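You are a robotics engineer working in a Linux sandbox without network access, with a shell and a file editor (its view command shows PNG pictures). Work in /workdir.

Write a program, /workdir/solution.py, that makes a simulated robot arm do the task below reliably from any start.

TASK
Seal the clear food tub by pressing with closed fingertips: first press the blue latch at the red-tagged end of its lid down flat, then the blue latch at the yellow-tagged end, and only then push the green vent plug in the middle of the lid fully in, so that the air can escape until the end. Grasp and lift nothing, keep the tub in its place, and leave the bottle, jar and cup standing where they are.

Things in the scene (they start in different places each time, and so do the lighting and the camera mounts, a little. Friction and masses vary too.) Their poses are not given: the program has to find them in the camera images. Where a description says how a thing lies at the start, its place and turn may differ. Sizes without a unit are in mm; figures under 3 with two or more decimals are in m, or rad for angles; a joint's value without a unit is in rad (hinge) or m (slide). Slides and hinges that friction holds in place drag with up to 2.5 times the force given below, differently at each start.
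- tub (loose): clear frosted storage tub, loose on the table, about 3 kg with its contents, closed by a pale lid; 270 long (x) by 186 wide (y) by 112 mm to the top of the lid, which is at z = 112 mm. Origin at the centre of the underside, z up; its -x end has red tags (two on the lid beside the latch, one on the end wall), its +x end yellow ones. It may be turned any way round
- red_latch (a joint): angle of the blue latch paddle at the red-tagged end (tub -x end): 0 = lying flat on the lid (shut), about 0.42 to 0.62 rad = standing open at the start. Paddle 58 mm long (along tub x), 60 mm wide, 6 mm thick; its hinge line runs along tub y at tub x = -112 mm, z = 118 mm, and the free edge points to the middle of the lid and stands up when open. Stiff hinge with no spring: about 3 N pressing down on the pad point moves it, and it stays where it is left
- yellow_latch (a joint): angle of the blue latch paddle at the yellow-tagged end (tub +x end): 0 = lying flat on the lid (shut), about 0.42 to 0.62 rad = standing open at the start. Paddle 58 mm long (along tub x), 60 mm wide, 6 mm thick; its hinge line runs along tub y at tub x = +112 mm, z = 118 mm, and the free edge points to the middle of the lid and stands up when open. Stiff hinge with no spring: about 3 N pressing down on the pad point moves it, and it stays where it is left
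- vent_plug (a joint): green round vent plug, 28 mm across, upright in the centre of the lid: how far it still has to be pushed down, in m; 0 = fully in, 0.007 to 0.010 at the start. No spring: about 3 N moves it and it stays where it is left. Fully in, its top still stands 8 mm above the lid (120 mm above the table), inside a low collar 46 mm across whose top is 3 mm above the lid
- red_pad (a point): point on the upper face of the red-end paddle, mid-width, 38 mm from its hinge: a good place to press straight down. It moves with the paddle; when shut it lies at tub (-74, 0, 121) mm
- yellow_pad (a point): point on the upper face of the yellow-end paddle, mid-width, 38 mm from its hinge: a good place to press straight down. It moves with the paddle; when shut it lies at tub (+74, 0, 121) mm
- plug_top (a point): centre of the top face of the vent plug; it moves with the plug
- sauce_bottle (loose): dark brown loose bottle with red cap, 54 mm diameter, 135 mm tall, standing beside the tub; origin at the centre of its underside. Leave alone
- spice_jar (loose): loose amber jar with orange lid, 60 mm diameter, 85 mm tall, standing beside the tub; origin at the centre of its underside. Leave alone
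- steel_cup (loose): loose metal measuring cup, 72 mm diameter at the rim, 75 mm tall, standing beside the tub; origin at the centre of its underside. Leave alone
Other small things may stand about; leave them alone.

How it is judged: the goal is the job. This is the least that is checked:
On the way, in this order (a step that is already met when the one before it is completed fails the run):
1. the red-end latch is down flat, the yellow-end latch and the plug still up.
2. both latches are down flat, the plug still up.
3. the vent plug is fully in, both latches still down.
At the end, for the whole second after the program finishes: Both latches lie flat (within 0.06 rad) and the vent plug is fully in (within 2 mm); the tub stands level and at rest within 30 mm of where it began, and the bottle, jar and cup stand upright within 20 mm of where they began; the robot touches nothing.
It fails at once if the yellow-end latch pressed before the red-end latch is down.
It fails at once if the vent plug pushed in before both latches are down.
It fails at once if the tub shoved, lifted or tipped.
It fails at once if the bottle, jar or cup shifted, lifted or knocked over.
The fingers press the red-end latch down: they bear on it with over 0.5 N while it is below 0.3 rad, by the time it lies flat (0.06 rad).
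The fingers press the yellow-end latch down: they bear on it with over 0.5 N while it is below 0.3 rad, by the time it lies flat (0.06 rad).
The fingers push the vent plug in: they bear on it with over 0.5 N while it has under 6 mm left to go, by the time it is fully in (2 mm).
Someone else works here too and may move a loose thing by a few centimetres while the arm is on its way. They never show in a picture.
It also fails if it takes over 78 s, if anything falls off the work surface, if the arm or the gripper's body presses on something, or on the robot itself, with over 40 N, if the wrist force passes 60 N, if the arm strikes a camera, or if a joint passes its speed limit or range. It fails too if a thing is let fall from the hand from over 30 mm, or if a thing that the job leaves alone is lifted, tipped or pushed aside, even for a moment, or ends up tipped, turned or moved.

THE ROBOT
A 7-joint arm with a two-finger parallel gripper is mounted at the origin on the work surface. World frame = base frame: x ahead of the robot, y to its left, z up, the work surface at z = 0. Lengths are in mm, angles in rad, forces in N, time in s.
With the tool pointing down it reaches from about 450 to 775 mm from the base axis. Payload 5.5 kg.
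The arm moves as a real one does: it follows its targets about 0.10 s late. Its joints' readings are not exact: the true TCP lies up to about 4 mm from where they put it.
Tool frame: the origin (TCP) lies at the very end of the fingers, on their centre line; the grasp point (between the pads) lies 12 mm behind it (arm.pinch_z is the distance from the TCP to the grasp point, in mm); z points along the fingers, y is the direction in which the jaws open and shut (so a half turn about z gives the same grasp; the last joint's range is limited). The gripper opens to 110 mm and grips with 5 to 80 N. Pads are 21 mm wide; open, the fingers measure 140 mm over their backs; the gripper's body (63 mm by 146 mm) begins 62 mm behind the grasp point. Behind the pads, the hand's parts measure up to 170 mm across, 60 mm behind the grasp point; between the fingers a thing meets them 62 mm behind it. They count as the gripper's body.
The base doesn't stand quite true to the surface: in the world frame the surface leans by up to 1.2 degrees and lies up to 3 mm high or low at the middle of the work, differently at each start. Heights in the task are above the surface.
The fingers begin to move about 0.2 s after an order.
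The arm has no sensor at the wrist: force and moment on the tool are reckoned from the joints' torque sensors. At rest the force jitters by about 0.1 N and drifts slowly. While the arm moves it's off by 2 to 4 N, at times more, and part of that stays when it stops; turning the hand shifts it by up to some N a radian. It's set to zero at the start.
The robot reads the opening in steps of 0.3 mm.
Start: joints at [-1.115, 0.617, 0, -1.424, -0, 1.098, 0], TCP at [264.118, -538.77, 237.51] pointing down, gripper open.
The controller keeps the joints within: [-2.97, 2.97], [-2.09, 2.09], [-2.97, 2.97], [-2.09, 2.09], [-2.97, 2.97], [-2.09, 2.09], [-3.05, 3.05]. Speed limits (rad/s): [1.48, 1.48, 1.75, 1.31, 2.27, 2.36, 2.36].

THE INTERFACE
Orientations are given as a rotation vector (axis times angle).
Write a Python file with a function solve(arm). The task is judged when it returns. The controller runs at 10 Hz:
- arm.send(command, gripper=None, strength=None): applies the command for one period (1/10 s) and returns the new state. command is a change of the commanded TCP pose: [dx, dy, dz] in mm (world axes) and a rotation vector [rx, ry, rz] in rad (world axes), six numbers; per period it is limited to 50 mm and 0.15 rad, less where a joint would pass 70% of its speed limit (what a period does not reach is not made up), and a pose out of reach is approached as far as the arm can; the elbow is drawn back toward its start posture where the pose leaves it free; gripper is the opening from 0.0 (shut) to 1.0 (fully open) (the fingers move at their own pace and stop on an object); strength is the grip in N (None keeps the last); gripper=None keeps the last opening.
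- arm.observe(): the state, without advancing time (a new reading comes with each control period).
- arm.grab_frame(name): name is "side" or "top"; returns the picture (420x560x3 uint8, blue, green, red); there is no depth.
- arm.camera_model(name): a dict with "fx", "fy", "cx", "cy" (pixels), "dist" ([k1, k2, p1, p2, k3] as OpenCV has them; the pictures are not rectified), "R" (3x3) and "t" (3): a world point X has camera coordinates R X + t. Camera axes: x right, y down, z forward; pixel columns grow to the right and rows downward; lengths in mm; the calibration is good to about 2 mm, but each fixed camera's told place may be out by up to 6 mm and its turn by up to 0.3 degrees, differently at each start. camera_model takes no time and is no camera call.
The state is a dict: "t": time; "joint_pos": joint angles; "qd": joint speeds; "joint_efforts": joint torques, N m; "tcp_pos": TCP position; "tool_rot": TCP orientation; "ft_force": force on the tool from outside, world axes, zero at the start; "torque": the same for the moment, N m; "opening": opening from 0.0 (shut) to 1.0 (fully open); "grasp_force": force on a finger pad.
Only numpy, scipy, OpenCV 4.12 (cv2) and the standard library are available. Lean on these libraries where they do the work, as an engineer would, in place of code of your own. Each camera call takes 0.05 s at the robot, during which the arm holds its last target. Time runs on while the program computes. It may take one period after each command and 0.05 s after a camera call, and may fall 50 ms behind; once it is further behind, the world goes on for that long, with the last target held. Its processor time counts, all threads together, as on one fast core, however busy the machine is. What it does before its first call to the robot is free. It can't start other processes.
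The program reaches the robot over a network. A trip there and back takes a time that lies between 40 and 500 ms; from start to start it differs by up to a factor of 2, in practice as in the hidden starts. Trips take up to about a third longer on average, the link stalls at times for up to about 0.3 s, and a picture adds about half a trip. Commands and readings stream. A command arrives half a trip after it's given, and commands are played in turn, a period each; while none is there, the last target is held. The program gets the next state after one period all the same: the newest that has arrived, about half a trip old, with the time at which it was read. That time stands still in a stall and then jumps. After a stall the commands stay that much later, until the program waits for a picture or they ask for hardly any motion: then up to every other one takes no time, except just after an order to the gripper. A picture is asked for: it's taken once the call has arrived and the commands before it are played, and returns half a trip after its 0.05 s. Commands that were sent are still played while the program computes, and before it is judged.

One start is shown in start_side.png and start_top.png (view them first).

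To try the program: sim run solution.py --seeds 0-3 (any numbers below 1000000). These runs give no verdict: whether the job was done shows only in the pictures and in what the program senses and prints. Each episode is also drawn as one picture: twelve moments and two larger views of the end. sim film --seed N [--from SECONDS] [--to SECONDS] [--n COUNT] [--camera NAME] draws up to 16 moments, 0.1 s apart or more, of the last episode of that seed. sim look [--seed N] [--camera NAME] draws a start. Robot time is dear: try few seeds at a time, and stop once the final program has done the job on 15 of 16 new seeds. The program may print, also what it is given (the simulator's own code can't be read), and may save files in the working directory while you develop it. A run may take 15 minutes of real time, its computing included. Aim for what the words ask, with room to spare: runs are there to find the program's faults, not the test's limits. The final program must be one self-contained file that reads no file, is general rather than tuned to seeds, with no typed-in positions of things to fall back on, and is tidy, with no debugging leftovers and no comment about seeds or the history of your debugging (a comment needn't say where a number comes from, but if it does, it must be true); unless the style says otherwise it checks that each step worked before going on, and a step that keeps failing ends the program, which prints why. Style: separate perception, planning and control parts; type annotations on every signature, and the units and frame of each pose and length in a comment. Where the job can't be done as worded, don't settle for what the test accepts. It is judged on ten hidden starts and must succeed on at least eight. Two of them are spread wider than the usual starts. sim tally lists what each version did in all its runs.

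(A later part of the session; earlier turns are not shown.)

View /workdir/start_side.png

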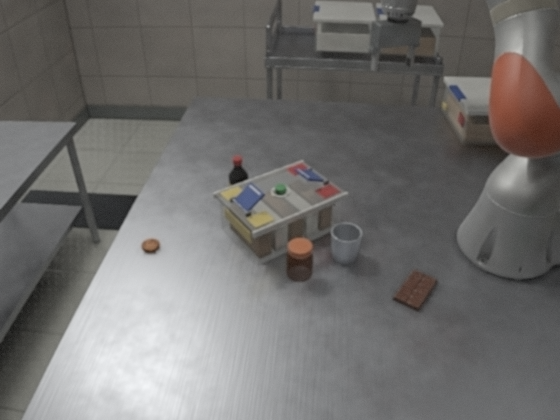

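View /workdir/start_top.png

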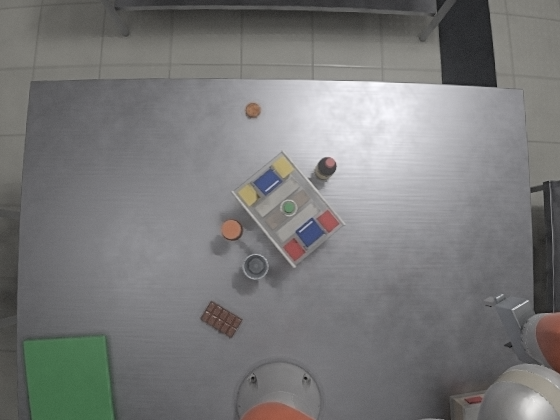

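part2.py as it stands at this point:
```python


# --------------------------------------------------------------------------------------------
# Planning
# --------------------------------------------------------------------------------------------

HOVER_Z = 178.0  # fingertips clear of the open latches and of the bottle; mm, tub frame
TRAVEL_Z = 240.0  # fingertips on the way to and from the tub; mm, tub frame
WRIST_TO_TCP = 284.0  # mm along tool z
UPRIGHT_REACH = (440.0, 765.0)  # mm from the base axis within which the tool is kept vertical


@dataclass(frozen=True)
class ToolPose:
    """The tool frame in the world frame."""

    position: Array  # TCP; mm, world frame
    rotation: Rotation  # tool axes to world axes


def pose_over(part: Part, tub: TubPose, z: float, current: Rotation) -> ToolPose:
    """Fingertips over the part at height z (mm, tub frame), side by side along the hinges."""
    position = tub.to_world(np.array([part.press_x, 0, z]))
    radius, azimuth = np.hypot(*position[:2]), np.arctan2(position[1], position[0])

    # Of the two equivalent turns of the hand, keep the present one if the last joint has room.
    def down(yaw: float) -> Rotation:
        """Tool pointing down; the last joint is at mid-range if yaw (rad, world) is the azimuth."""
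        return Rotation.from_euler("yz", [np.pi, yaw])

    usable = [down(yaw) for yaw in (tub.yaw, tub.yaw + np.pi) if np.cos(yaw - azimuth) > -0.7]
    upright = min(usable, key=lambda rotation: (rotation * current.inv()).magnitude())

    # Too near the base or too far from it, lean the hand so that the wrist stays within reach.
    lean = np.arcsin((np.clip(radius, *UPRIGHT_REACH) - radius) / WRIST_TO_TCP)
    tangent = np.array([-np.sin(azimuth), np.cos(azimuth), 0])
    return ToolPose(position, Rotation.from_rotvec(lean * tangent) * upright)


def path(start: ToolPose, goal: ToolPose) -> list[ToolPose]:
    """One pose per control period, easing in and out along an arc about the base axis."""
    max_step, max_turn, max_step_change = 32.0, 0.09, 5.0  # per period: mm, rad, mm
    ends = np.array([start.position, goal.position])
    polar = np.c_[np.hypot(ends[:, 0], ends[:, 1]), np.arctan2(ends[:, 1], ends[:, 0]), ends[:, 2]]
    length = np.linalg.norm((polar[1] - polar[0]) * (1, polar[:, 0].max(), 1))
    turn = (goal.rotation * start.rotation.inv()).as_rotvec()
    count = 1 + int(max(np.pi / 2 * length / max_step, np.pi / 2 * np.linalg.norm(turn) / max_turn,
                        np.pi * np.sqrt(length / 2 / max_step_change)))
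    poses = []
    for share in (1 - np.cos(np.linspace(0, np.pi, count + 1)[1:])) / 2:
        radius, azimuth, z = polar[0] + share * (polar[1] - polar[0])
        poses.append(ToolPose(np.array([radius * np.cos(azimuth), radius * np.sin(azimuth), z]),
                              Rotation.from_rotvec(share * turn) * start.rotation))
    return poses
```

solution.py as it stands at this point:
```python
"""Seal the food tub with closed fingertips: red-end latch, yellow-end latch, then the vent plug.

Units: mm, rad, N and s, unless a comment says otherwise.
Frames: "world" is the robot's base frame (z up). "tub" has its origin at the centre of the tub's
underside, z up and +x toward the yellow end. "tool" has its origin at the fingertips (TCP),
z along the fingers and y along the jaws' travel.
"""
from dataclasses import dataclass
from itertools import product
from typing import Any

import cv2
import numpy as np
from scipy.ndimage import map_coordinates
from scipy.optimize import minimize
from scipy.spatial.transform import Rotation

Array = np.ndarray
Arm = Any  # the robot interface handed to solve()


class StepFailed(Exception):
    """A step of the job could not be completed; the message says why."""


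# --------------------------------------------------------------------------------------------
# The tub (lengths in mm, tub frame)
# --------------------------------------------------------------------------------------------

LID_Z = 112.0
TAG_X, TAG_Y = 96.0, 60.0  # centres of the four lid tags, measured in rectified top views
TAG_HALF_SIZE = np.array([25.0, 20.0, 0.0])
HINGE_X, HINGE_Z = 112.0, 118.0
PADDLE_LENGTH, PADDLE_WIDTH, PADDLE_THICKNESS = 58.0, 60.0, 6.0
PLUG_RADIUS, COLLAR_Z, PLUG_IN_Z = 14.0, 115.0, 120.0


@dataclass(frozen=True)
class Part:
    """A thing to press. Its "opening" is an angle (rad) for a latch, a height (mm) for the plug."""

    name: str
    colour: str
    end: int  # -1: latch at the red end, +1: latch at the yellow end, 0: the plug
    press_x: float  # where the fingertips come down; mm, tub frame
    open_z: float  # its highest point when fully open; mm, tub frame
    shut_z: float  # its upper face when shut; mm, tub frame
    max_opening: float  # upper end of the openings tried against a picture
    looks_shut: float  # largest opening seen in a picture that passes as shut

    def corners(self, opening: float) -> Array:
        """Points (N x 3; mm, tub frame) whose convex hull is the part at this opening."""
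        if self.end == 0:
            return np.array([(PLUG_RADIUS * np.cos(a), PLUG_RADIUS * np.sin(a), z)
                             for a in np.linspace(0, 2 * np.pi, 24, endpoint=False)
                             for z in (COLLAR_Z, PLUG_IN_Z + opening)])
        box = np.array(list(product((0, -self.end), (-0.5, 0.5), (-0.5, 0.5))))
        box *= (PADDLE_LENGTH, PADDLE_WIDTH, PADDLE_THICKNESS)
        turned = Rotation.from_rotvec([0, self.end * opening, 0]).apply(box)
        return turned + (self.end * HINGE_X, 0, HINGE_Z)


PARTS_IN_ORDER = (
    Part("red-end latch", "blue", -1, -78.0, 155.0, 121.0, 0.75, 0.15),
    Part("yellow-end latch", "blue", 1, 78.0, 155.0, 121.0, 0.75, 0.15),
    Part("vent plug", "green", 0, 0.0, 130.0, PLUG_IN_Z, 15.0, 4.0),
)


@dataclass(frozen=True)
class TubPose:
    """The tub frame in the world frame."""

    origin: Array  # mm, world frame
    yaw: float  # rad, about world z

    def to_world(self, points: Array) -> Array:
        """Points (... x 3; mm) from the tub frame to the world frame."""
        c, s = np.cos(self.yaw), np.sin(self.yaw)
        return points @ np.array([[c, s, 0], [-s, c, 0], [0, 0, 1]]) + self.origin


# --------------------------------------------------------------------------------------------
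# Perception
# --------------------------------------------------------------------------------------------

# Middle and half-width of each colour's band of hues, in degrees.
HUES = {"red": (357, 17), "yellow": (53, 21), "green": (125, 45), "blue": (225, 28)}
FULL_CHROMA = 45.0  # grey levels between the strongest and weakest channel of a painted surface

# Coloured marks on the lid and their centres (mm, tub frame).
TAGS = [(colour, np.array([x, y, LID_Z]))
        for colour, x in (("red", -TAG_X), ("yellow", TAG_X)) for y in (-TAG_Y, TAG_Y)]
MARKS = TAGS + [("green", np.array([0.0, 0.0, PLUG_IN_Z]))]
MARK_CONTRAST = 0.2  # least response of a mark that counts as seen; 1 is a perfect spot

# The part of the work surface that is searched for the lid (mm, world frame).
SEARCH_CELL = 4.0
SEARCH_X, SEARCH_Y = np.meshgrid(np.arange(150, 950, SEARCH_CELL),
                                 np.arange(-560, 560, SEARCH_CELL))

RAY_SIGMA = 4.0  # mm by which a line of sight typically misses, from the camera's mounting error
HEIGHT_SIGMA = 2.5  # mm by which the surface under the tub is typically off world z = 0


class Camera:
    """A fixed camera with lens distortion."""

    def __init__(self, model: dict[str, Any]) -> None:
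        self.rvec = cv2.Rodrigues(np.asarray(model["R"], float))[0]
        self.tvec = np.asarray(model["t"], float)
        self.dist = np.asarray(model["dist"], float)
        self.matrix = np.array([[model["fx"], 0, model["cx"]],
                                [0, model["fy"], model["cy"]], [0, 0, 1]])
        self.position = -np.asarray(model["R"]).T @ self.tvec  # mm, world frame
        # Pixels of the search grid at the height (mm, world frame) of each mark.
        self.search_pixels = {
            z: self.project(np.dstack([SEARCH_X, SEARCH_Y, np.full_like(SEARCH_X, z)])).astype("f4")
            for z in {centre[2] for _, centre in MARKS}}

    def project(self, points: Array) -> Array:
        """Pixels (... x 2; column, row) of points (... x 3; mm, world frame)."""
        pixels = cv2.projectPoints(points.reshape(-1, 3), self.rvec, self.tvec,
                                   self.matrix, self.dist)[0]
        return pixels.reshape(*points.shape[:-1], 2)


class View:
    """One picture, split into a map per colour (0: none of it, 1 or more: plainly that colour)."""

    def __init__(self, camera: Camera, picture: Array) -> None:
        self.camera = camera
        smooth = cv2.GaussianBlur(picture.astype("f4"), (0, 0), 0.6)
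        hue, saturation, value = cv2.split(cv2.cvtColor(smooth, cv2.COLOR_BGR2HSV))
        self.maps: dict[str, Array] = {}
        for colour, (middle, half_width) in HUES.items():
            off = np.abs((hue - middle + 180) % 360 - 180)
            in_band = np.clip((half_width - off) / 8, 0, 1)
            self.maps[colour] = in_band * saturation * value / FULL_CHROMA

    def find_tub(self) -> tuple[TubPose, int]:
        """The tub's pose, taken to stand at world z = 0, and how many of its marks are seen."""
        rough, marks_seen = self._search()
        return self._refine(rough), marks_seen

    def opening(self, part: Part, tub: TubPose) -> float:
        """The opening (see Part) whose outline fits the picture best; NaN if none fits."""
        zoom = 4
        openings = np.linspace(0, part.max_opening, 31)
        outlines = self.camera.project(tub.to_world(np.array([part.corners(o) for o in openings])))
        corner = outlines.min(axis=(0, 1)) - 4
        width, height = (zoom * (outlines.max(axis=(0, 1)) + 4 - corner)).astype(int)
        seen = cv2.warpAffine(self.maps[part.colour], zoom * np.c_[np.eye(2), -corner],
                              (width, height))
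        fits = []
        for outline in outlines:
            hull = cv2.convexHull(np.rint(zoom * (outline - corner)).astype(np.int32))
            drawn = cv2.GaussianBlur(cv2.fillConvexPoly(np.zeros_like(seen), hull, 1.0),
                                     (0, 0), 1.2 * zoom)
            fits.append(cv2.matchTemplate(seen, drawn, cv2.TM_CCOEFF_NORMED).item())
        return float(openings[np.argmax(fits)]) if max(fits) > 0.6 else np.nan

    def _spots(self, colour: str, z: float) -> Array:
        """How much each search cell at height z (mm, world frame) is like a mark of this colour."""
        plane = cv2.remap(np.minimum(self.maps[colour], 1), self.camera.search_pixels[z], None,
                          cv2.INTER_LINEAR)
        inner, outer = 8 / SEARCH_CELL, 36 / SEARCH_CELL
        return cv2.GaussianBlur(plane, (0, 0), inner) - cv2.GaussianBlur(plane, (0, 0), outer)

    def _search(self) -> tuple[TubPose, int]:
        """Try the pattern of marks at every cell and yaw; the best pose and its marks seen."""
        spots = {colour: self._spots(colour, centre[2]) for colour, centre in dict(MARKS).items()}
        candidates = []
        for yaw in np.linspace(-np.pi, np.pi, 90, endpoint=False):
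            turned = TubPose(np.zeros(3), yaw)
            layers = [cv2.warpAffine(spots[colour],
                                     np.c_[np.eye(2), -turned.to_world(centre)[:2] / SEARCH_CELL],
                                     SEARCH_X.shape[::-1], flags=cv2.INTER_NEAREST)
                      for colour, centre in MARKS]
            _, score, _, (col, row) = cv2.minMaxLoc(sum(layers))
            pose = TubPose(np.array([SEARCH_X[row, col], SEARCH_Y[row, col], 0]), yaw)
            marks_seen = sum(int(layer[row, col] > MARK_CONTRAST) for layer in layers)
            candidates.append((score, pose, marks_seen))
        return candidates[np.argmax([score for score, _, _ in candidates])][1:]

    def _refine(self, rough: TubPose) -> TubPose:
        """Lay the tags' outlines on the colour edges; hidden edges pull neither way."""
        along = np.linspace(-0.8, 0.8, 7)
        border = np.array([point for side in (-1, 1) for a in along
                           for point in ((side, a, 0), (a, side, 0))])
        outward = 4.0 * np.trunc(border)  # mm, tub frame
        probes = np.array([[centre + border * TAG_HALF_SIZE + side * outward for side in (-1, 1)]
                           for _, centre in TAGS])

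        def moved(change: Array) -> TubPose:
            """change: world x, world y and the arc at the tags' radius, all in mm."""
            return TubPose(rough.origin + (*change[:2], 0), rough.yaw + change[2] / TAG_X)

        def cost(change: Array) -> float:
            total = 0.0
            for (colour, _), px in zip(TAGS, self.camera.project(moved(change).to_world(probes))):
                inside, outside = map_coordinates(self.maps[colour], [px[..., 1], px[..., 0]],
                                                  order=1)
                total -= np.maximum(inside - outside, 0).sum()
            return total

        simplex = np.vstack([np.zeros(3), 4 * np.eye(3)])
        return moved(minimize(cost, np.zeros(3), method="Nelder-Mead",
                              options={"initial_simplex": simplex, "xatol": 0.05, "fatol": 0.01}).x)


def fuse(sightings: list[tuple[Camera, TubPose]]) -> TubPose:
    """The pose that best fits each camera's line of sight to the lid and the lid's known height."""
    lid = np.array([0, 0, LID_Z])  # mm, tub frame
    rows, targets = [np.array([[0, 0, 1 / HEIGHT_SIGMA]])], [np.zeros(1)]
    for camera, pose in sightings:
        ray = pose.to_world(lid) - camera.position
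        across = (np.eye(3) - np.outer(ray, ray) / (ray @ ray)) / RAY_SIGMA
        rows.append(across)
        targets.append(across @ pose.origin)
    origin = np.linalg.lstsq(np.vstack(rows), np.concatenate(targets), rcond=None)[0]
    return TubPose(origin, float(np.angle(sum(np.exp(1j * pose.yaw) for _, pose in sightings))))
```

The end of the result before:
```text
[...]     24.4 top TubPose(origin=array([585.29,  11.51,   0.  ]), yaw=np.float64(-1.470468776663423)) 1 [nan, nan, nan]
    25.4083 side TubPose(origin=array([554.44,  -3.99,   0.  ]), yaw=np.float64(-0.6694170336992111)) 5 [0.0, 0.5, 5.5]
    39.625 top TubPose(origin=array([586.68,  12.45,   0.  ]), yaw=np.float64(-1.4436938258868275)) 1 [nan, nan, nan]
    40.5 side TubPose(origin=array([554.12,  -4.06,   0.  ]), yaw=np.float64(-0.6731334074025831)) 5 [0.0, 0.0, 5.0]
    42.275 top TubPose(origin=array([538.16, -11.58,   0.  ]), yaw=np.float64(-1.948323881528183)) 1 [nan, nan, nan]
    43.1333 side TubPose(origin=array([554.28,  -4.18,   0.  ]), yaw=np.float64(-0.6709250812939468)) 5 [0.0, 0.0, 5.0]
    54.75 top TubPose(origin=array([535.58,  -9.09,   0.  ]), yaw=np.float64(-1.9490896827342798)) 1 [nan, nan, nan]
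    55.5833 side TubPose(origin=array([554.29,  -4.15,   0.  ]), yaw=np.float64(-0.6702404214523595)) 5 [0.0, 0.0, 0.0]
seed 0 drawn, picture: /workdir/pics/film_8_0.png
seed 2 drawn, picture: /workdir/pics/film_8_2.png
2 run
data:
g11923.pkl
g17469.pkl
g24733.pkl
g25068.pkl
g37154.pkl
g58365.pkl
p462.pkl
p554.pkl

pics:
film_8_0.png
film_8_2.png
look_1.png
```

```bash
cd /workdir; cat > t2.py <<'E'
import pickle,numpy as np,cv2
np.set_printoptions(precision=2,suppress=True,linewidth=150)
L,F,M=pickle.load(open('data/p462.pkl','rb'))
for i,r in enumerate(L):
    if r[0]<17.5 and (i%2==0 or r[9]>10) or (36<r[0] and i%2==0):print(i,r[[0,3,6]],r[4:6]-r[1:3],r[7:10])
L2,F2,M=pickle.load(open('data/p554.pkl','rb'))
for i,r in enumerate(L2):
    if 26<r[0]<41 and i%3==0:print(i,r[[0,3,6]],r[4:6]-r[1:3],r[7:10])
c=lambda f,x:cv2.resize(f[90:280,x:x+200],None,fx=2.5,fy=2.5,interpolation=2)
cv2.imwrite('v.png',np.vstack([np.hstack([c(G[i],x) for i in(1,3,7,11)]) for G,x in((F,230),(F2,185))]))
E
python3 t2.py
```

View /workdir/v.png

View /workdir/pics/film_8_0.png

```text
0 [  1.17 237.52 237.51] [-1.15 -0.78] [ 0.   -0.05 -0.1 ]
2 [  1.39 237.55 237.51] [-10.24  -7.04] [-0.09 -0.16 -0.05]
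4 [  1.58 237.61 237.51] [-26.43 -18.93] [-0.83 -0.09 -0.26]
6 [  1.76 237.71 237.54] [-44.02 -33.85] [-1.29  0.08 -1.98]
8 [  1.96 237.83 237.6 ] [-57.8  -49.33] [-1.29 -0.12 -0.79]
10 [  2.16 237.98 237.66] [-67.09 -65.36] [-0.37 -0.52 -1.05]
12 [  2.4  238.15 237.84] [-64.59 -75.01] [-0.23 -0.41 -1.33]
14 [  2.58 238.33 237.9 ] [ -75.16 -101.78] [-1.53 -3.18  0.13]
16 [  2.8  238.51 238.1 ] [ -65.99 -111.51] [ 1.04 -2.24 -1.26]
18 [  3.   238.71 238.28] [ -55.33 -120.25] [ 1.96 -2.03 -1.12]
20 [  3.15 238.89 238.42] [ -48.47 -137.25] [ 2.11 -1.05 -1.28]
22 [  3.36 239.07 238.62] [ -31.87 -134.14] [ 1.34 -2.9  -0.79]
24 [  3.58 239.24 238.83] [ -15.34 -120.68] [ 3.69 -2.   -0.54]
26 [  3.73 239.39 238.97] [  -5.67 -122.44] [ 3.83 -1.3  -1.51]
28 [  3.95 239.51 239.16] [   4.24 -102.15] [ 3.56 -2.97 -0.51]
30 [  4.13 239.6  239.3 ] [  9.52 -86.76] [ 4.46 -3.31 -0.73]
32 [  4.36 239.67 239.46] [ 10.51 -60.87] [ 4.24 -3.59 -1.41]
34 [  4.59 239.7  239.6 ] [  7.68 -34.92] [ 3.88 -3.62 -0.6 ]
36 [  4.78 237.35 239.65] [  3.88 -16.03] [ 3.79 -3.95 -0.74]
38 [  5.   220.57 239.7 ] [ 0.88 -3.41] [ 3.81 -4.12 -1.29]
40 [  5.19 196.84 238.77] [ 0.08 -0.15] [ 3.57 -5.35  1.18]
42 [  5.39 180.07 227.31] [ 0.09 -0.01] [ 5.36 -3.53  0.69]
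44 [  6.89 177.71 177.71] [-0.  0.] [ 4.76 -3.13 -0.29]
46 [  7.04 171.49 177.71] [-0.  0.] [ 4.69 -3.03 -0.41]
48 [  7.29 161.43 177.32] [0.03 0.01] [ 4.64 -3.65 -0.27]
50 [  7.48 159.71 171.45] [0.06 0.01] [ 5.6  -3.82  0.28]
52 [  7.67 159.71 162.96] [-0.02  0.  ] [ 5.27 -2.69 -0.71]
54 [  7.88 159.71 159.79] [-0.03 -0.  ] [ 5.5  -3.02  0.06]
56 [  8.08 159.71 159.71] [-0.  0.] [ 5.59 -3.07  0.09]
58 [  8.29 158.71 159.71] [-0.  0.] [ 5.47 -3.1   0.12]
60 [  8.49 156.71 159.71] [-0.  0.] [ 5.55 -3.2   0.18]
62 [  8.69 154.71 159.03] [ 0.01 -0.  ] [ 4.82 -3.44  0.36]
64 [  8.88 152.71 157.26] [-0. -0.] [ 4.77 -3.02 -0.07]
66 [  9.09 150.71 155.13] [-0.01 -0.01] [ 3.45 -4.36  0.1 ]
68 [  9.25 148.71 153.75] [ 0. -0.] [ 4.04 -4.06  0.94]
70 [  9.45 146.71 151.86] [ 0.07 -0.01] [ 3.82 -4.01  4.09]
72 [  9.68 144.71 149.53] [ 0.08 -0.02] [ 3.99 -5.55  4.36]
74 [  9.89 142.71 147.45] [ 0.08 -0.03] [ 3.88 -5.51  5.43]
76 [ 10.07 140.71 145.69] [ 0.07 -0.05] [ 3.79 -4.91  4.89]
78 [ 10.28 138.71 143.53] [ 0.06 -0.06] [ 4.62 -5.58  4.51]
80 [ 10.49 136.71 141.44] [ 0.05 -0.07] [ 3.97 -4.12  4.4 ]
82 [ 10.68 134.71 139.52] [ 0.04 -0.09] [ 4.5  -5.19  4.97]
84 [ 10.89 132.71 137.43] [ 0.03 -0.1 ] [ 3.37 -4.89  5.75]
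86 [ 11.08 130.71 135.51] [ 0.01 -0.12] [ 3.24 -5.71  3.73]
88 [ 11.23 128.71 134.01] [ 0.01 -0.13] [ 2.68 -5.96  3.59]
90 [ 11.47 128.41 131.67] [-0.01 -0.15] [ 2.55 -6.01  3.47]
92 [ 11.68 128.11 129.58] [-0.03 -0.16] [ 3.   -6.32  4.26]
94 [ 11.89 127.81 128.57] [-0.04 -0.19] [ 4.19 -6.6   3.91]
96 [ 12.09 127.51 128.26] [-0.05 -0.19] [ 4.21 -6.61  3.92]
98 [ 12.29 127.21 127.96] [-0.05 -0.19] [ 3.45 -6.24  3.86]
100 [ 12.49 126.91 127.66] [-0.05 -0.19] [ 3.79 -6.15  4.25]
102 [ 12.69 126.61 127.36] [-0.05 -0.19] [ 3.6  -6.09  4.04]
104 [ 12.84 126.31 127.13] [-0.06 -0.2 ] [ 4.03 -6.05  4.19]
106 [ 13.08 126.01 126.77] [-0.06 -0.2 ] [ 4.23 -6.4   4.78]
108 [ 13.28 125.71 126.48] [-0.06 -0.21] [ 3.71 -7.1   4.18]
110 [ 13.48 125.41 126.16] [-0.07 -0.21] [ 2.34 -6.83  4.48]
112 [ 13.65 125.11 125.91] [-0.08 -0.22] [ 2.46 -7.53  4.18]
114 [ 13.89 124.81 125.55] [-0.08 -0.22] [ 2.75 -6.73  4.55]
116 [ 14.05 124.51 125.31] [-0.08 -0.23] [ 2.45 -6.27  4.28]
118 [ 14.28 124.21 124.97] [-0.08 -0.22] [ 2.04 -6.77  4.67]
120 [ 14.47 123.91 124.71] [-0.08 -0.23] [ 1.63 -7.47  6.9 ]
122 [ 14.68 123.61 124.42] [-0.08 -0.24] [ 1.47 -7.6   6.99]
123 [ 14.78 123.46 124.32] [-0.07 -0.25] [ 0.18 -7.85 11.56]
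124 [ 14.88 123.31 124.24] [-0.06 -0.26] [-0.66 -8.33 15.28]
125 [ 14.97 123.31 124.17] [-0.05 -0.26] [-1.59 -8.37 18.59]
126 [ 15.05 123.31 124.11] [-0.04 -0.26] [-2.41 -8.7  21.57]
127 [ 15.19 123.31 124.  ] [-0.02 -0.27] [-4.04 -8.93 26.95]
128 [ 15.28 123.31 123.93] [-0.02 -0.27] [-4.84 -9.36 30.02]
129 [ 15.37 123.31 123.89] [-0.01 -0.27] [-5.46 -9.42 31.8 ]
130 [ 15.49 123.31 123.89] [-0.   -0.27] [-5.56 -9.55 32.01]
131 [ 15.57 123.31 123.89] [-0.01 -0.27] [-5.58 -9.63 32.18]
132 [ 15.62 123.31 123.89] [-0.01 -0.27] [-5.48 -9.5  32.01]
133 [ 15.78 123.31 123.89] [-0.01 -0.27] [-5.56 -9.53 31.93]
134 [ 15.88 123.31 123.89] [-0.01 -0.27] [-5.57 -9.55 32.16]
135 [ 15.99 123.31 123.89] [-0.01 -0.27] [-5.65 -9.52 32.1 ]
136 [ 16.09 123.31 123.89] [-0.01 -0.27] [-5.63 -9.46 32.18]
137 [ 16.18 125.38 123.89] [-0.02 -0.28] [-5.65 -9.46 32.11]
138 [ 16.27 131.27 123.88] [-0.02 -0.27] [-5.67 -9.46 32.18]
139 [ 16.35 140.1  123.89] [-0.02 -0.28] [-5.74 -9.44 32.19]
140 [ 16.43 150.51 123.89] [-0.02 -0.28] [-5.74 -9.42 32.15]
142 [ 16.67 169.74 126.76] [-0.07 -0.03] [ 4.17 -3.12 -1.94]
144 [ 16.88 177.71 142.44] [-0.02  0.  ] [ 5.73 -4.6  -0.86]
284 [ 36.09 151.42 177.12] [0.04 0.  ] [ 4.74 -3.8   0.86]
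286 [ 36.26 136.84 171.53] [ 0.1  -0.01] [ 3.78 -4.02  0.4 ]
288 [ 36.48 134.71 152.78] [ 0.05 -0.  ] [ 5.1  -3.   -0.29]
290 [ 36.64 134.71 140.42] [-0.01  0.  ] [ 3.66 -3.37 -1.15]
292 [ 36.86 134.71 134.86] [-0.06  0.  ] [ 5.28 -3.66  0.99]
294 [ 37.08 134.71 134.71] [-0.01 -0.  ] [ 5.49 -3.44  0.84]
296 [ 37.29 133.71 134.71] [-0.  0.] [ 5.49 -3.52  1.01]
298 [ 37.43 131.71 134.71] [-0.  0.] [ 5.61 -3.58  1.02]
300 [ 37.62 129.71 134.66] [0.01 0.  ] [ 5.69 -3.85  1.14]
302 [ 37.88 127.71 132.51] [0. 0.] [ 4.72 -3.86  1.  ]
304 [ 38.08 127.41 130.51] [-0.  0.] [ 3.29 -2.88  4.66]
306 [ 38.29 127.11 128.43] [0.02 0.02] [ 4.52 -3.7   5.08]
308 [ 38.47 126.81 127.65] [0.01 0.03] [ 4.67 -3.54  5.64]
310 [ 38.68 126.51 127.3 ] [0.02 0.04] [ 4.46 -2.56  5.46]
312 [ 38.89 126.21 126.99] [0.02 0.05] [ 4.61 -2.97  5.3 ]
314 [ 39.09 125.91 126.69] [0.02 0.05] [ 4.13 -1.66  5.51]
316 [ 39.27 125.61 126.42] [0.02 0.04] [ 3.87 -2.25  5.46]
318 [ 39.48 125.31 126.1 ] [0.02 0.04] [ 3.8  -2.02  5.4 ]
320 [ 39.66 125.01 125.84] [0.01 0.05] [ 3.59 -1.43  5.94]
322 [ 39.88 124.71 125.51] [0.02 0.04] [ 3.7  -1.28  6.06]
324 [ 40.09 124.41 125.19] [0.02 0.04] [ 3.56 -1.67  5.22]
326 [ 40.27 124.11 124.93] [0.02 0.05] [ 3.63 -1.99  5.51]
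328 [ 40.48 123.81 124.6 ] [0.02 0.05] [ 3.49 -1.47  5.78]
330 [ 40.67 123.51 124.32] [0.02 0.05] [ 3.57 -0.99  6.16]
332 [ 40.88 123.21 124.  ] [0.02 0.05] [ 2.72 -0.63  6.24]
334 [ 41.04 122.91 123.77] [0.02 0.05] [ 2.71 -0.85  6.3 ]
336 [ 41.29 122.61 123.39] [0.02 0.06] [ 3.36 -1.3   5.89]
338 [ 41.48 122.31 123.11] [0.02 0.06] [ 3.61 -1.09  5.61]
340 [ 41.64 122.01 122.86] [0.02 0.06] [ 3.31 -0.94  5.37]
342 [ 41.88 121.71 122.56] [0.03 0.07] [ 2.26 -0.86 10.74]
344 [ 42.05 121.56 122.45] [0.04 0.07] [-0.34 -0.98 19.82]
346 [ 42.22 121.56 122.35] [0.06 0.08] [-2.52 -0.88 29.13]
348 [ 42.47 121.56 122.24] [0.08 0.08] [-5.74 -0.98 41.04]
350 [ 42.65 121.56 122.24] [0.09 0.08] [-5.95 -1.11 41.34]
352 [ 42.89 121.56 122.23] [0.08 0.08] [-5.88 -1.01 41.45]
354 [ 43.09 121.56 122.23] [0.08 0.08] [-6.01 -1.11 41.49]
356 [ 43.29 123.69 122.23] [0.08 0.08] [-6.03 -0.97 41.49]
358 [ 43.47 138.89 122.23] [0.07 0.08] [-6.01 -0.87 41.45]
360 [ 43.66 160.38 122.52] [0.02 0.07] [ 0.49 -1.55 10.77]
362 [ 43.88 175.57 132.08] [-0.06  0.  ] [ 5.33 -3.91 -2.37]
192 [ 26.3  159.63 173.71] [ 0.05 -0.  ] [-0.77 -0.28 -1.59]
195 [ 26.57 159.63 162.32] [-0.04  0.01] [-0.07 -2.09 -0.52]
198 [ 26.88 159.63 159.63] [-0.01  0.  ] [-0.67 -1.74  1.29]
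201 [ 27.11 156.63 159.63] [-0.  0.] [-0.73 -1.68  1.23]
204 [ 27.48 153.63 159.54] [ 0.01 -0.  ] [-0.68 -2.03  1.48]
207 [ 27.75 150.63 157.19] [-0.   -0.01] [0.39 0.49 0.87]
210 [ 28.02 147.63 154.84] [-0. -0.] [0.91 1.01 0.36]
213 [ 28.36 144.63 151.51] [-0. -0.] [ 0.39 -0.06  1.19]
216 [ 28.64 141.63 148.82] [0.06 0.02] [ 0.78 -0.02  5.62]
219 [ 28.99 138.63 145.34] [0.07 0.06] [-0.12  1.23  5.56]
222 [ 29.24 135.63 142.83] [0.06 0.07] [-1.46 -0.17  5.9 ]
225 [ 29.59 132.63 139.33] [0.03 0.09] [-1.75  1.56  5.98]
228 [ 29.86 129.63 136.65] [0.02 0.11] [-2.42  1.02  5.45]
231 [ 30.18 128.33 133.39] [-0.01  0.14] [-1.64  2.46  4.99]
234 [ 30.47 127.88 130.55] [-0.03  0.15] [-2.28  1.66  5.45]
237 [ 30.63 127.43 128.92] [-0.06  0.18] [-2.46  1.87  5.11]
240 [ 31.02 126.98 128.05] [-0.07  0.19] [-2.27  1.78  5.09]
243 [ 31.35 126.53 127.61] [-0.07  0.19] [-1.6   2.09  4.83]
246 [ 31.68 126.08 127.12] [-0.07  0.19] [-1.81  2.82  5.2 ]
249 [ 31.95 125.63 126.71] [-0.08  0.21] [-2.41  3.31  4.88]
252 [ 32.27 125.18 126.23] [-0.08  0.2 ] [-2.17  3.36  4.33]
255 [ 32.48 124.73 125.91] [-0.08  0.2 ] [-2.96  2.8   4.79]
258 [ 32.79 124.28 125.44] [-0.09  0.21] [-2.93  2.9   5.06]
261 [ 33.16 123.83 124.88] [-0.09  0.22] [-3.34  2.81  5.19]
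264 [ 33.46 123.38 124.43] [-0.09  0.22] [-3.21  2.52  4.86]
267 [ 33.7  122.93 124.14] [-0.09  0.22] [-3.41  2.68  5.44]
270 [ 34.07 122.48 123.47] [-0.1   0.23] [-1.86  1.96  4.83]
273 [ 34.38 122.03 123.  ] [-0.1   0.23] [-2.15  2.43  4.49]
276 [ 34.62 121.58 122.65] [-0.09  0.23] [-2.33  2.61  4.25]
279 [ 34.88 121.13 122.28] [-0.1   0.23] [-2.59  2.1   4.2 ]
282 [ 35.27 120.68 121.69] [-0.1   0.24] [-2.31  2.61  4.24]
285 [ 35.59 120.23 121.21] [-0.12  0.26] [-2.51  2.34  3.98]
288 [ 35.83 119.78 120.86] [-0.13  0.27] [-1.63  3.18  4.61]
291 [ 36.12 119.33 120.41] [-0.14  0.3 ] [-2.58  3.65  4.85]
294 [ 36.5  118.88 120.05] [-0.12  0.33] [-5.42  4.32 11.25]
297 [ 36.73 118.43 119.86] [-0.1   0.34] [-7.11  4.34 17.02]
300 [ 37.08 118.43 119.6 ] [-0.06  0.36] [-9.91  4.85 25.68]
303 [ 37.38 118.43 119.38] [-0.03  0.38] [-12.4    6.03  33.85]
306 [ 37.59 118.43 119.37] [-0.03  0.38] [-12.77   5.98  34.67]
309 [ 37.98 118.43 119.37] [-0.03  0.38] [-12.78   6.01  34.89]
312 [ 38.24 136.7  119.37] [-0.04  0.38] [-12.84   5.96  34.76]
315 [ 38.56 168.96 119.37] [-0.05  0.38] [-12.78   5.99  34.42]
318 [ 40.67 177.63 177.63] [ 1.77 -1.61] [ 0.46 -1.01 -2.  ]
```

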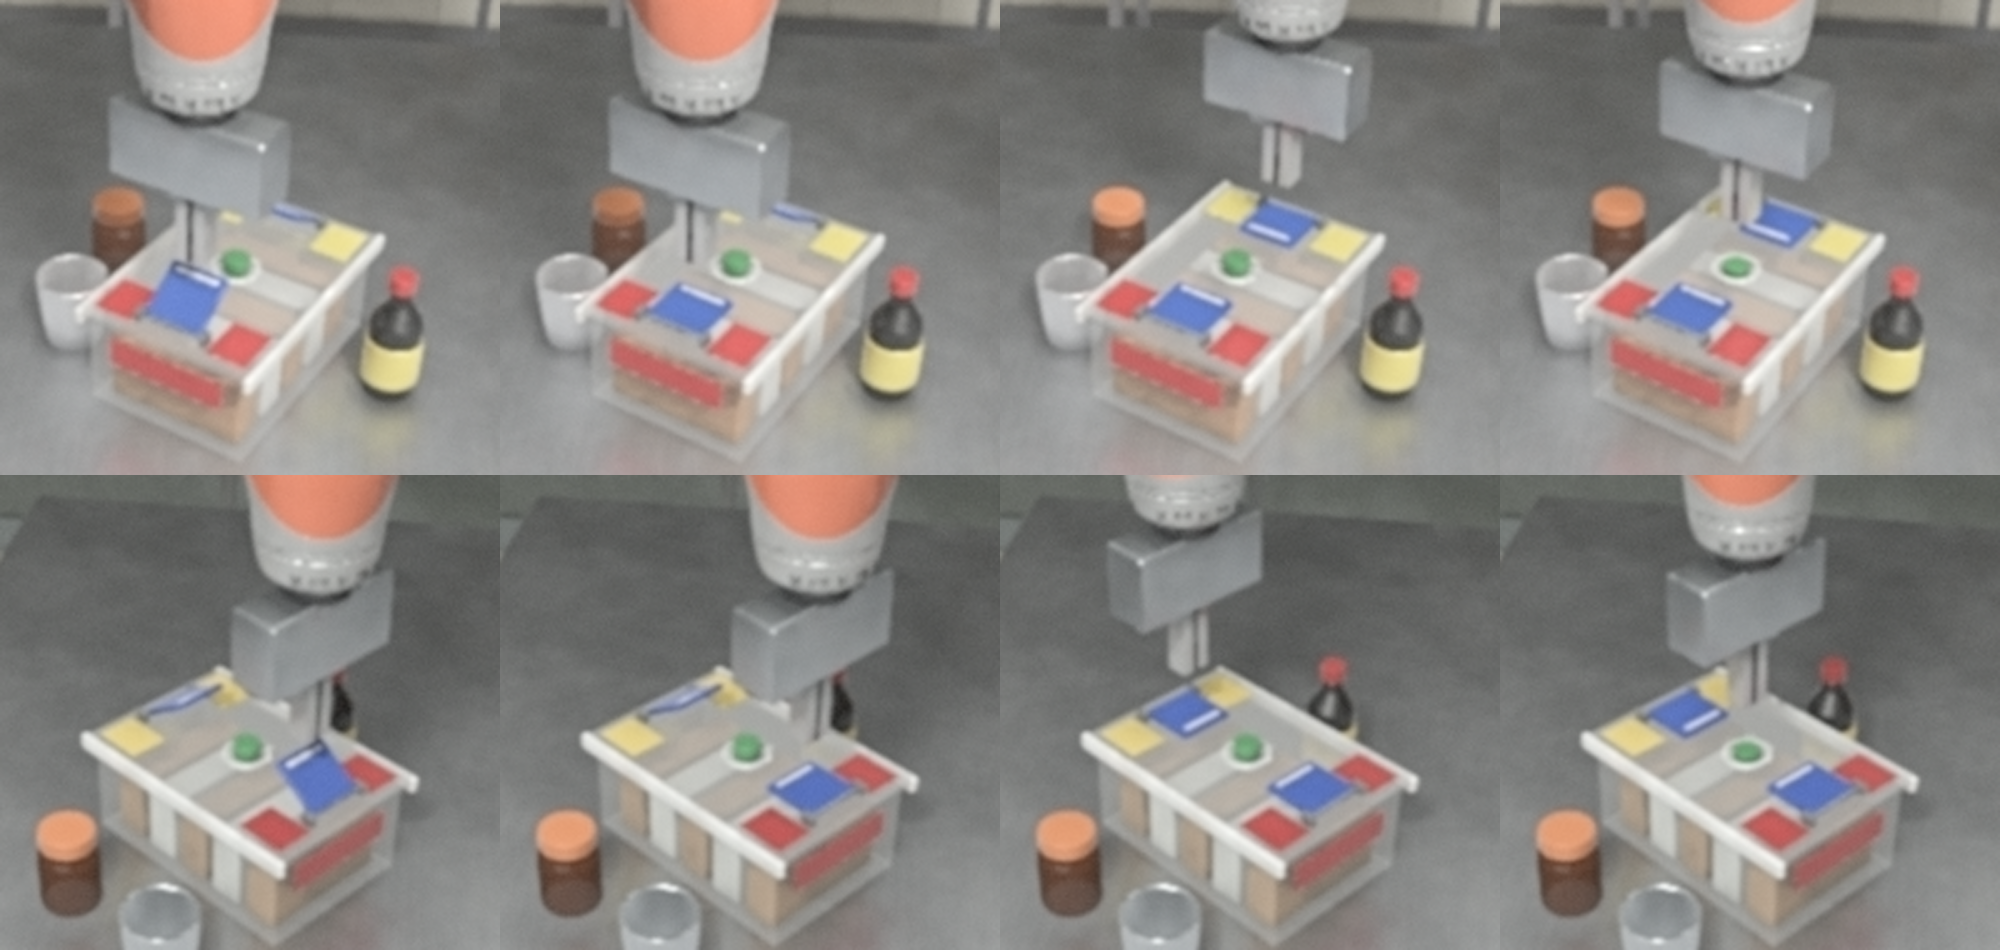

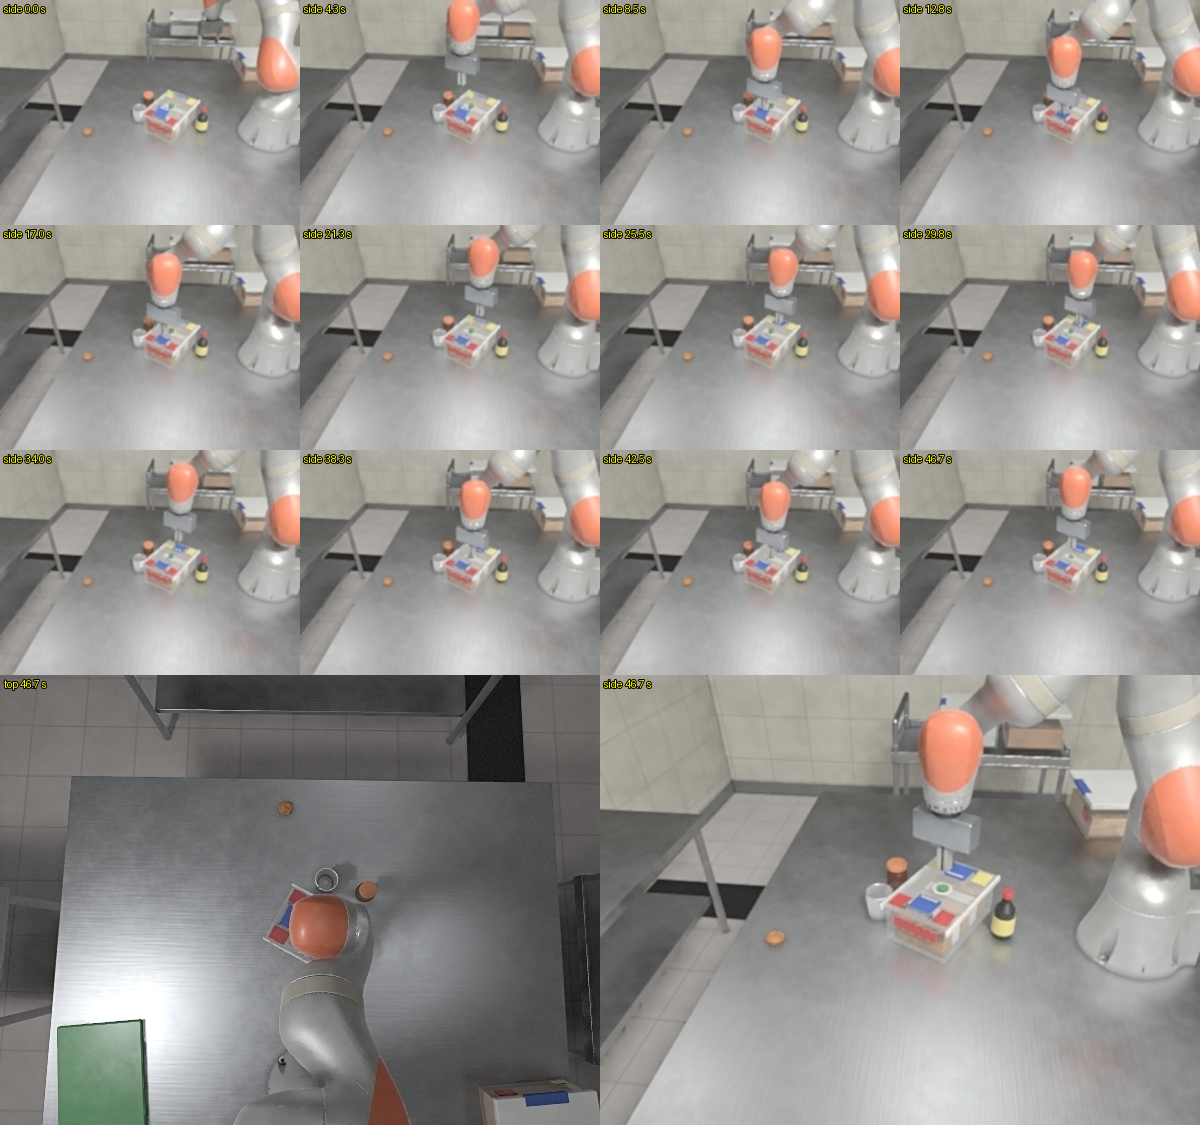

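```bash
cd /workdir; cat > part3.py <<'E'


def stop_window(part: Part, offsets: list[float]) -> tuple[float, float]:
    """Highest and lowest height (mm, tub frame) at which the part's hard stop may be met.

    offsets: how far above their nominal heights the earlier stops were met (mm). The first stop
    shows the error of surface and arm, the second also the lid's slope, so the window narrows.
    """
    expected = part.shut_z + (float(np.mean(offsets)) if offsets else 0.0)
    doubt = STOP_DOUBT[len(offsets)]
    return expected + doubt, expected - doubt - 1.0


# --------------------------------------------------------------------------------------------
# Control
# --------------------------------------------------------------------------------------------

ATTEMPTS = 3
STOP_FORCE = 14.0  # N upward on the tool; more than a stiff hinge or plug resists with
STOP_PERIODS = 4  # readings in a row above STOP_FORCE that make a hard stop
SWING_STEP = 1.2  # mm per period while the part swings or slides freely
CREEP_STEP = 0.2  # mm per period, at most, while feeling for the stop
# The arm is stiff and its readings come late, so the force at a stop is bounded by never
# commanding more than this far (mm) below the latest measured height.
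LATCH_LEAD, PLUG_LEAD = 0.8, 0.55


class Hand:
    """Moves the tool and keeps track of its commanded pose (world frame)."""

    def __init__(self, arm: Arm) -> None:
        self.arm = arm
        self.state = arm.send([0.0] * 6, gripper=0.0, strength=40.0)
        self.target = self.measured()

    def measured(self) -> ToolPose:
        """The latest reading of the tool's pose (world frame)."""
        return ToolPose(np.array(self.state["tcp_pos"]), Rotation.from_rotvec(self.state["tool_rot"]))

    def move(self, goal: ToolPose) -> None:
        """Travel through free space to the goal (world frame)."""
        for pose in path(self.target, goal):
            self._command(pose)

    def rise(self, z: float) -> None:
        """Lift the TCP straight up to height z (mm, world frame)."""
        self.move(ToolPose(np.array([*self.target.position[:2], z]), self.target.rotation))

    def settle(self) -> None:
        """Wait until the tool stands on its target with the fingers closed."""
        for _ in range(25):
            self._lower(0.0)
            miss = np.linalg.norm(self.measured().position - self.target.position)  # mm
            if miss < 0.15 and self.state["opening"] < 0.03:
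                return
        self.target = self.measured()
        raise StepFailed(f"the hand is not ready ({miss:.1f} mm off its target, "
                         f"opening {self.state['opening']:.2f})")

    def press(self, high: float, low: float, lead: float) -> float:
        """Push straight down to a hard stop between two TCP heights; the height where it is met.

        Heights are in mm, world frame; lead is in mm (see LATCH_LEAD).
        """
        unloaded = self.state["ft_force"][2]
        firm = 0
        while firm < STOP_PERIODS:
            commanded, measured = self.target.position[2], self.state["tcp_pos"][2]
            firm = firm + 1 if self.state["ft_force"][2] - unloaded > STOP_FORCE else 0
            if firm and measured - commanded > 2 * lead:
                raise StepFailed(f"the fingers were blocked early, at z = {measured:.1f} mm")
            if firm:
                self._lower(0.0)
            elif measured < low:
                raise StepFailed(f"the fingers met no stop down to z = {measured:.1f} mm")
            else:
                swing = min(commanded - high, SWING_STEP)
                creep = min(commanded - (measured - lead), CREEP_STEP)
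                self._lower(max(swing, creep, 0.0))
        return float(self.state["tcp_pos"][2])

    def _lower(self, distance: float) -> None:
        """Spend one period lowering the target by distance (mm along world -z)."""
        self._command(ToolPose(self.target.position - (0, 0, distance), self.target.rotation))

    def _command(self, pose: ToolPose) -> None:
        """Spend one period changing the target to pose (world frame)."""
        turn = (pose.rotation * self.target.rotation.inv()).as_rotvec()
        self.state = self.arm.send([*(pose.position - self.target.position), *turn])
        self.target = pose


class TubWatcher:
    """Finds the tub with both cameras, then follows it from the side, under the arm."""

    def __init__(self, arm: Arm) -> None:
        self.arm = arm
        self.cameras = {name: Camera(arm.camera_model(name)) for name in ("top", "side")}
        self.tub, self.from_side = self._locate()  # best pose, and pose as the side camera has it

    def look(self) -> View:
        """Take a side picture and move self.tub by as much as the tub has moved in that camera."""
        for _ in range(ATTEMPTS):
            view = self._view("side")
            pose, marks_seen = view.find_tub(near=self.from_side)
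            if marks_seen >= 2:
                self.tub = TubPose(self.tub.origin + pose.origin - self.from_side.origin,
                                   self.tub.yaw + pose.yaw - self.from_side.yaw)
                self.from_side = pose
                return view
        raise StepFailed("the side camera has lost sight of the tub")

    def opening(self, part: Part) -> float:
        """How far open the part looks now (see Part); NaN if the picture does not tell."""
        view = self.look()
        return view.opening(part, self.from_side)

    def _locate(self) -> tuple[TubPose, TubPose]:
        """The tub's pose (world frame) from both cameras, and from the side camera alone."""
        for _ in range(ATTEMPTS):
            top, side = self._view("top"), self._view("side")
            clearest, marks_seen = max(top.find_tub(), side.find_tub(), key=lambda found: found[1])
            from_top, top_marks = top.find_tub(near=clearest)
            from_side, side_marks = side.find_tub(near=clearest)
            apart = np.linalg.norm(from_top.origin - from_side.origin)  # mm
            if marks_seen >= 4 and min(top_marks, side_marks) >= 2 and apart < 35:
                return fuse([(top.camera, from_top), (side.camera, from_side)]), from_side
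        raise StepFailed("the two cameras do not both show the tub")

    def _view(self, name: str) -> View:
        """A new picture from the named camera."""
        return View(self.cameras[name], self.arm.grab_frame(name))


def line_up(part: Part, hand: Hand, watcher: TubWatcher) -> None:
    """Hover over the part, following the tub until a new picture shows it has stayed put."""
    for _ in range(ATTEMPTS + 1):
        hand.move(pose_over(part, watcher.tub, HOVER_Z, hand.target.rotation))
        watcher.look()
        wanted = pose_over(part, watcher.tub, HOVER_Z, hand.target.rotation)
        if np.linalg.norm(wanted.position - hand.target.position) < 5:  # mm
            hand.settle()
            return
    raise StepFailed("the tub does not stay in one place")


def shut_once(part: Part, offsets: list[float], hand: Hand, watcher: TubWatcher) -> float:
    """Press the part to its hard stop and look at it; the stop's height above nominal (mm)."""
    line_up(part, hand, watcher)
    hover, start, nominal, high, low = (
        pose_over(part, watcher.tub, z, hand.target.rotation)
        for z in (HOVER_Z, part.open_z + STOP_DOUBT[0], part.shut_z, *stop_window(part, offsets)))
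    hand.move(start)
    try:
        stop_z = hand.press(high.position[2], low.position[2], LATCH_LEAD if part.end else PLUG_LEAD)
    finally:
        hand.rise(hover.position[2])
    opening = watcher.opening(part)
    if opening > part.looks_shut:
        raise StepFailed(f"it still looks open, by {opening:.2f} {'rad' if part.end else 'mm'}")
    print(f"{part.name}: on its stop at z = {stop_z:.1f} mm, "
          + ("not clear in the picture" if np.isnan(opening) else "and looks shut"))
    return stop_z - nominal.position[2]


def shut(part: Part, offsets: list[float], hand: Hand, watcher: TubWatcher) -> float:
    """shut_once with retries; the stop's height above nominal (mm)."""
    for attempt in range(1, ATTEMPTS + 1):
        try:
            return shut_once(part, offsets, hand, watcher)
        except StepFailed as failure:
            print(f"{part.name}, attempt {attempt}: {failure}")
    raise StepFailed(f"the {part.name} could not be shut in {ATTEMPTS} attempts")


def solve(arm: Arm) -> None:
    """Seal the tub, or stop at the first step that keeps failing and print why."""
    cv2.setNumThreads(1)
    hand = Hand(arm)
    try:
        watcher = TubWatcher(arm)
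        hand.move(pose_over(PARTS_IN_ORDER[0], watcher.tub, TRAVEL_Z, hand.target.rotation))
        offsets: list[float] = []
        for part in PARTS_IN_ORDER:
            offsets.append(shut(part, offsets, hand, watcher))
        print("The tub is sealed.")
    except StepFailed as failure:
        print(f"Stopped: {failure}.")
    hand.rise(TRAVEL_Z)
E
python3 - <<'E'
s=open('part1.py').read()+open('part2.py').read()+open('part3.py').read()
def rep(a,b):
    global s
    assert a in s,a
    s=s.replace(a,b)
rep('0.75, 0.15)','0.75, 0.16)');rep('15.0, 4.0)','15.0, 2.6)')
rep('''    def find_tub(self) -> tuple[TubPose, int]:
        """The tub's pose, taken to stand at world z = 0, and how many of its marks are seen."""
        rough, marks_seen = self._search()''','''    def find_tub(self, near: TubPose | None = None) -> tuple[TubPose, int]:
        """The tub's pose (world frame, taken to stand at z = 0) and how many marks are seen.

        It is looked for everywhere, or only around the pose `near`.
        """
        rough, marks_seen = self._search(near)''')
rep('def _search(self) ->','def _search(self, near: TubPose | None) ->')
rep('''        candidates = []
        for yaw in np.linspace(-np.pi, np.pi, 90, endpoint=False):
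''','''        if near is None:
            yaws, cells = np.linspace(-np.pi, np.pi, 90, endpoint=False), None
        else:
            yaws = near.yaw + np.linspace(-NEAR_TURN, NEAR_TURN, 21)
            shift = np.hypot(SEARCH_X - near.origin[0], SEARCH_Y - near.origin[1])
            cells = (shift < NEAR_SHIFT).astype(np.uint8)
        candidates = []
        for yaw in yaws:
''')
rep('minMaxLoc(sum(layers))','minMaxLoc(sum(layers), cells)')
rep('''560, SEARCH_CELL))
''','''560, SEARCH_CELL))
NEAR_SHIFT, NEAR_TURN = 90.0, 0.6  # mm and rad by which the tub may move between two pictures
''')
rep('''UPRIGHT_REACH = (''','''FINGERTIP_HALF_SIZE = np.array([10.0, 8.0, 0.0])  # end face of the closed fingers; mm, tool frame
STOP_DOUBT = (10.0, 5.5, 2.5)  # mm by which the first, second and third hard stop may be off
UPRIGHT_REACH = (''')
rep('''    return ToolPose(position, Rotation.from_rotvec(lean * tangent) * upright)
''','''    rotation = Rotation.from_rotvec(lean * tangent) * upright
    corner_drop = np.abs(rotation.as_matrix()[2]) @ FINGERTIP_HALF_SIZE  # mm below the TCP
    return ToolPose(position + (0, 0, corner_drop), rotation)
''')
open('solution.py','w').write(s)
E
cat > tail.py <<'E'

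import pickle
_solve=solve
class Spy:
    def __init__(s,a):s.a=a;s.L=[];s.F=[]
    def send(s,*a,**k):
        r=s.a.send(*a,**k);s.L.append(np.r_[r['t'],r['tcp_pos'],r['ft_force'],r['joint_pos'],r['torque']]);return r
    def grab_frame(s,n):
        f=s.a.grab_frame(n);s.F.append((n,f));return f
    def camera_model(s,n):return s.a.camera_model(n)
LOG=[]
_f=View.find_tub
def f(self,near=None):
    p,k=_f(self,near)
    if near is not None:LOG.append(f'({p.origin[0]:.0f},{p.origin[1]:.0f},{p.yaw:.2f}|{k})')
    return p,k
View.find_tub=f
_o=View.opening
def o(self,*a):
    r=_o(self,*a);LOG.append(f'open={r:.2f}');return r
View.opening=o
def solve(arm):
    s=Spy(arm);_solve(s);L=np.array(s.L);print(*LOG);print('qmax',np.abs(L[:,7:14]).max(0).round(2))
    M={n:arm.camera_model(n) for n in('top','side')};k=int(abs(M['top']['t'][0])*1000);print(k)
    pickle.dump((L,s.F,M),open(f'data/r{k}.pkl','wb'))
E
cat solution.py tail.py > dbg.py; sim run dbg.py --seeds 1,3,4,5
```

```text
seed 1: ran (45.73 s, 0.17 s of it while the program computed)
  peaks (forces smoothed over 0.04 s; joint_speed as a share of its limit): {'wrist_N': 26.43, 'joint_speed': 0.38}
  printed:
    red-end latch: on its stop at z = 122.9 mm, and looks shut
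    yellow-end latch: on its stop at z = 120.6 mm, and looks shut
    vent plug: on its stop at z = 121.0 mm, and looks shut
    The tub is sealed.
    (512,58,-0.44|5) (513,50,-0.44|5) (514,50,-0.44|5) (513,47,-0.42|5) open=0.00 (512,47,-0.43|5) (512,47,-0.43|5) open=0.00 (513,47,-0.42|5) (513,47,-0.42|5) open=0.00
    qmax [1.12 0.74 0.22 1.97 0.09 1.1  0.71]
    11923
seed 3: ran (53.88 s, 0.18 s of it while the program computed)
  peaks (forces smoothed over 0.04 s; joint_speed as a share of its limit): {'wrist_N': 18.86, 'joint_speed': 0.32}
  printed:
    red-end latch: on its stop at z = 119.0 mm, and looks shut
    yellow-end latch: on its stop at z = 119.5 mm, and looks shut
    vent plug: on its stop at z = 118.4 mm, and looks shut
    The tub is sealed.
    (611,-152,1.64|5) (613,-151,1.63|5) (613,-150,1.63|5) (613,-150,1.64|5) open=0.08 (613,-150,1.64|5) (613,-149,1.64|5) open=0.00 (613,-150,1.64|5) (613,-150,1.64|5) open=0.00
    qmax [1.12 0.89 0.01 1.45 0.01 1.2  1.38]
    17469
seed 4: ran (45.58 s, 0.18 s of it while the program computed)
  peaks (forces smoothed over 0.04 s; joint_speed as a share of its limit): {'wrist_N': 23.6, 'joint_speed': 0.43}
  printed:
    red-end latch: on its stop at z = 123.1 mm, and looks shut
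    yellow-end latch: on its stop at z = 124.9 mm, and looks shut
    vent plug: on its stop at z = 123.2 mm, and looks shut
    The tub is sealed.
    (594,2,-2.63|5) (598,1,-2.62|5) (598,1,-2.62|5) (603,2,-2.64|5) open=0.00 (603,2,-2.64|5) (604,1,-2.63|5) open=0.00 (604,1,-2.63|5) (603,1,-2.63|5) open=0.00
    qmax [1.12 0.9  0.25 1.72 0.18 1.22 0.56]
    37154
seed 5: ran (51.97 s, 0.19 s of it while the program computed)
  peaks (forces smoothed over 0.04 s; joint_speed as a share of its limit): {'wrist_N': 20.31, 'joint_speed': 0.32}
  printed:
    red-end latch: on its stop at z = 122.0 mm, and looks shut
    yellow-end latch: on its stop at z = 123.9 mm, and looks shut
    vent plug: on its stop at z = 122.1 mm, and looks shut
    The tub is sealed.
    (554,172,2.36|5) (553,168,2.38|5) (553,168,2.38|5) (553,168,2.38|5) open=0.03 (554,168,2.38|4) (554,168,2.38|5) open=0.00 (555,169,2.39|5) (555,169,2.38|5) open=0.00
    qmax [1.12 0.81 0.11 1.68 0.08 1.14 1.2 ]
    24733
seed 1 drawn, picture: /workdir/pics/film_12_1.png
seed 3 drawn, picture: /workdir/pics/film_12_3.png
seed 4 drawn, picture: /workdir/pics/film_12_4.png
seed 5 drawn, picture: /workdir/pics/film_12_5.png
4 run
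```

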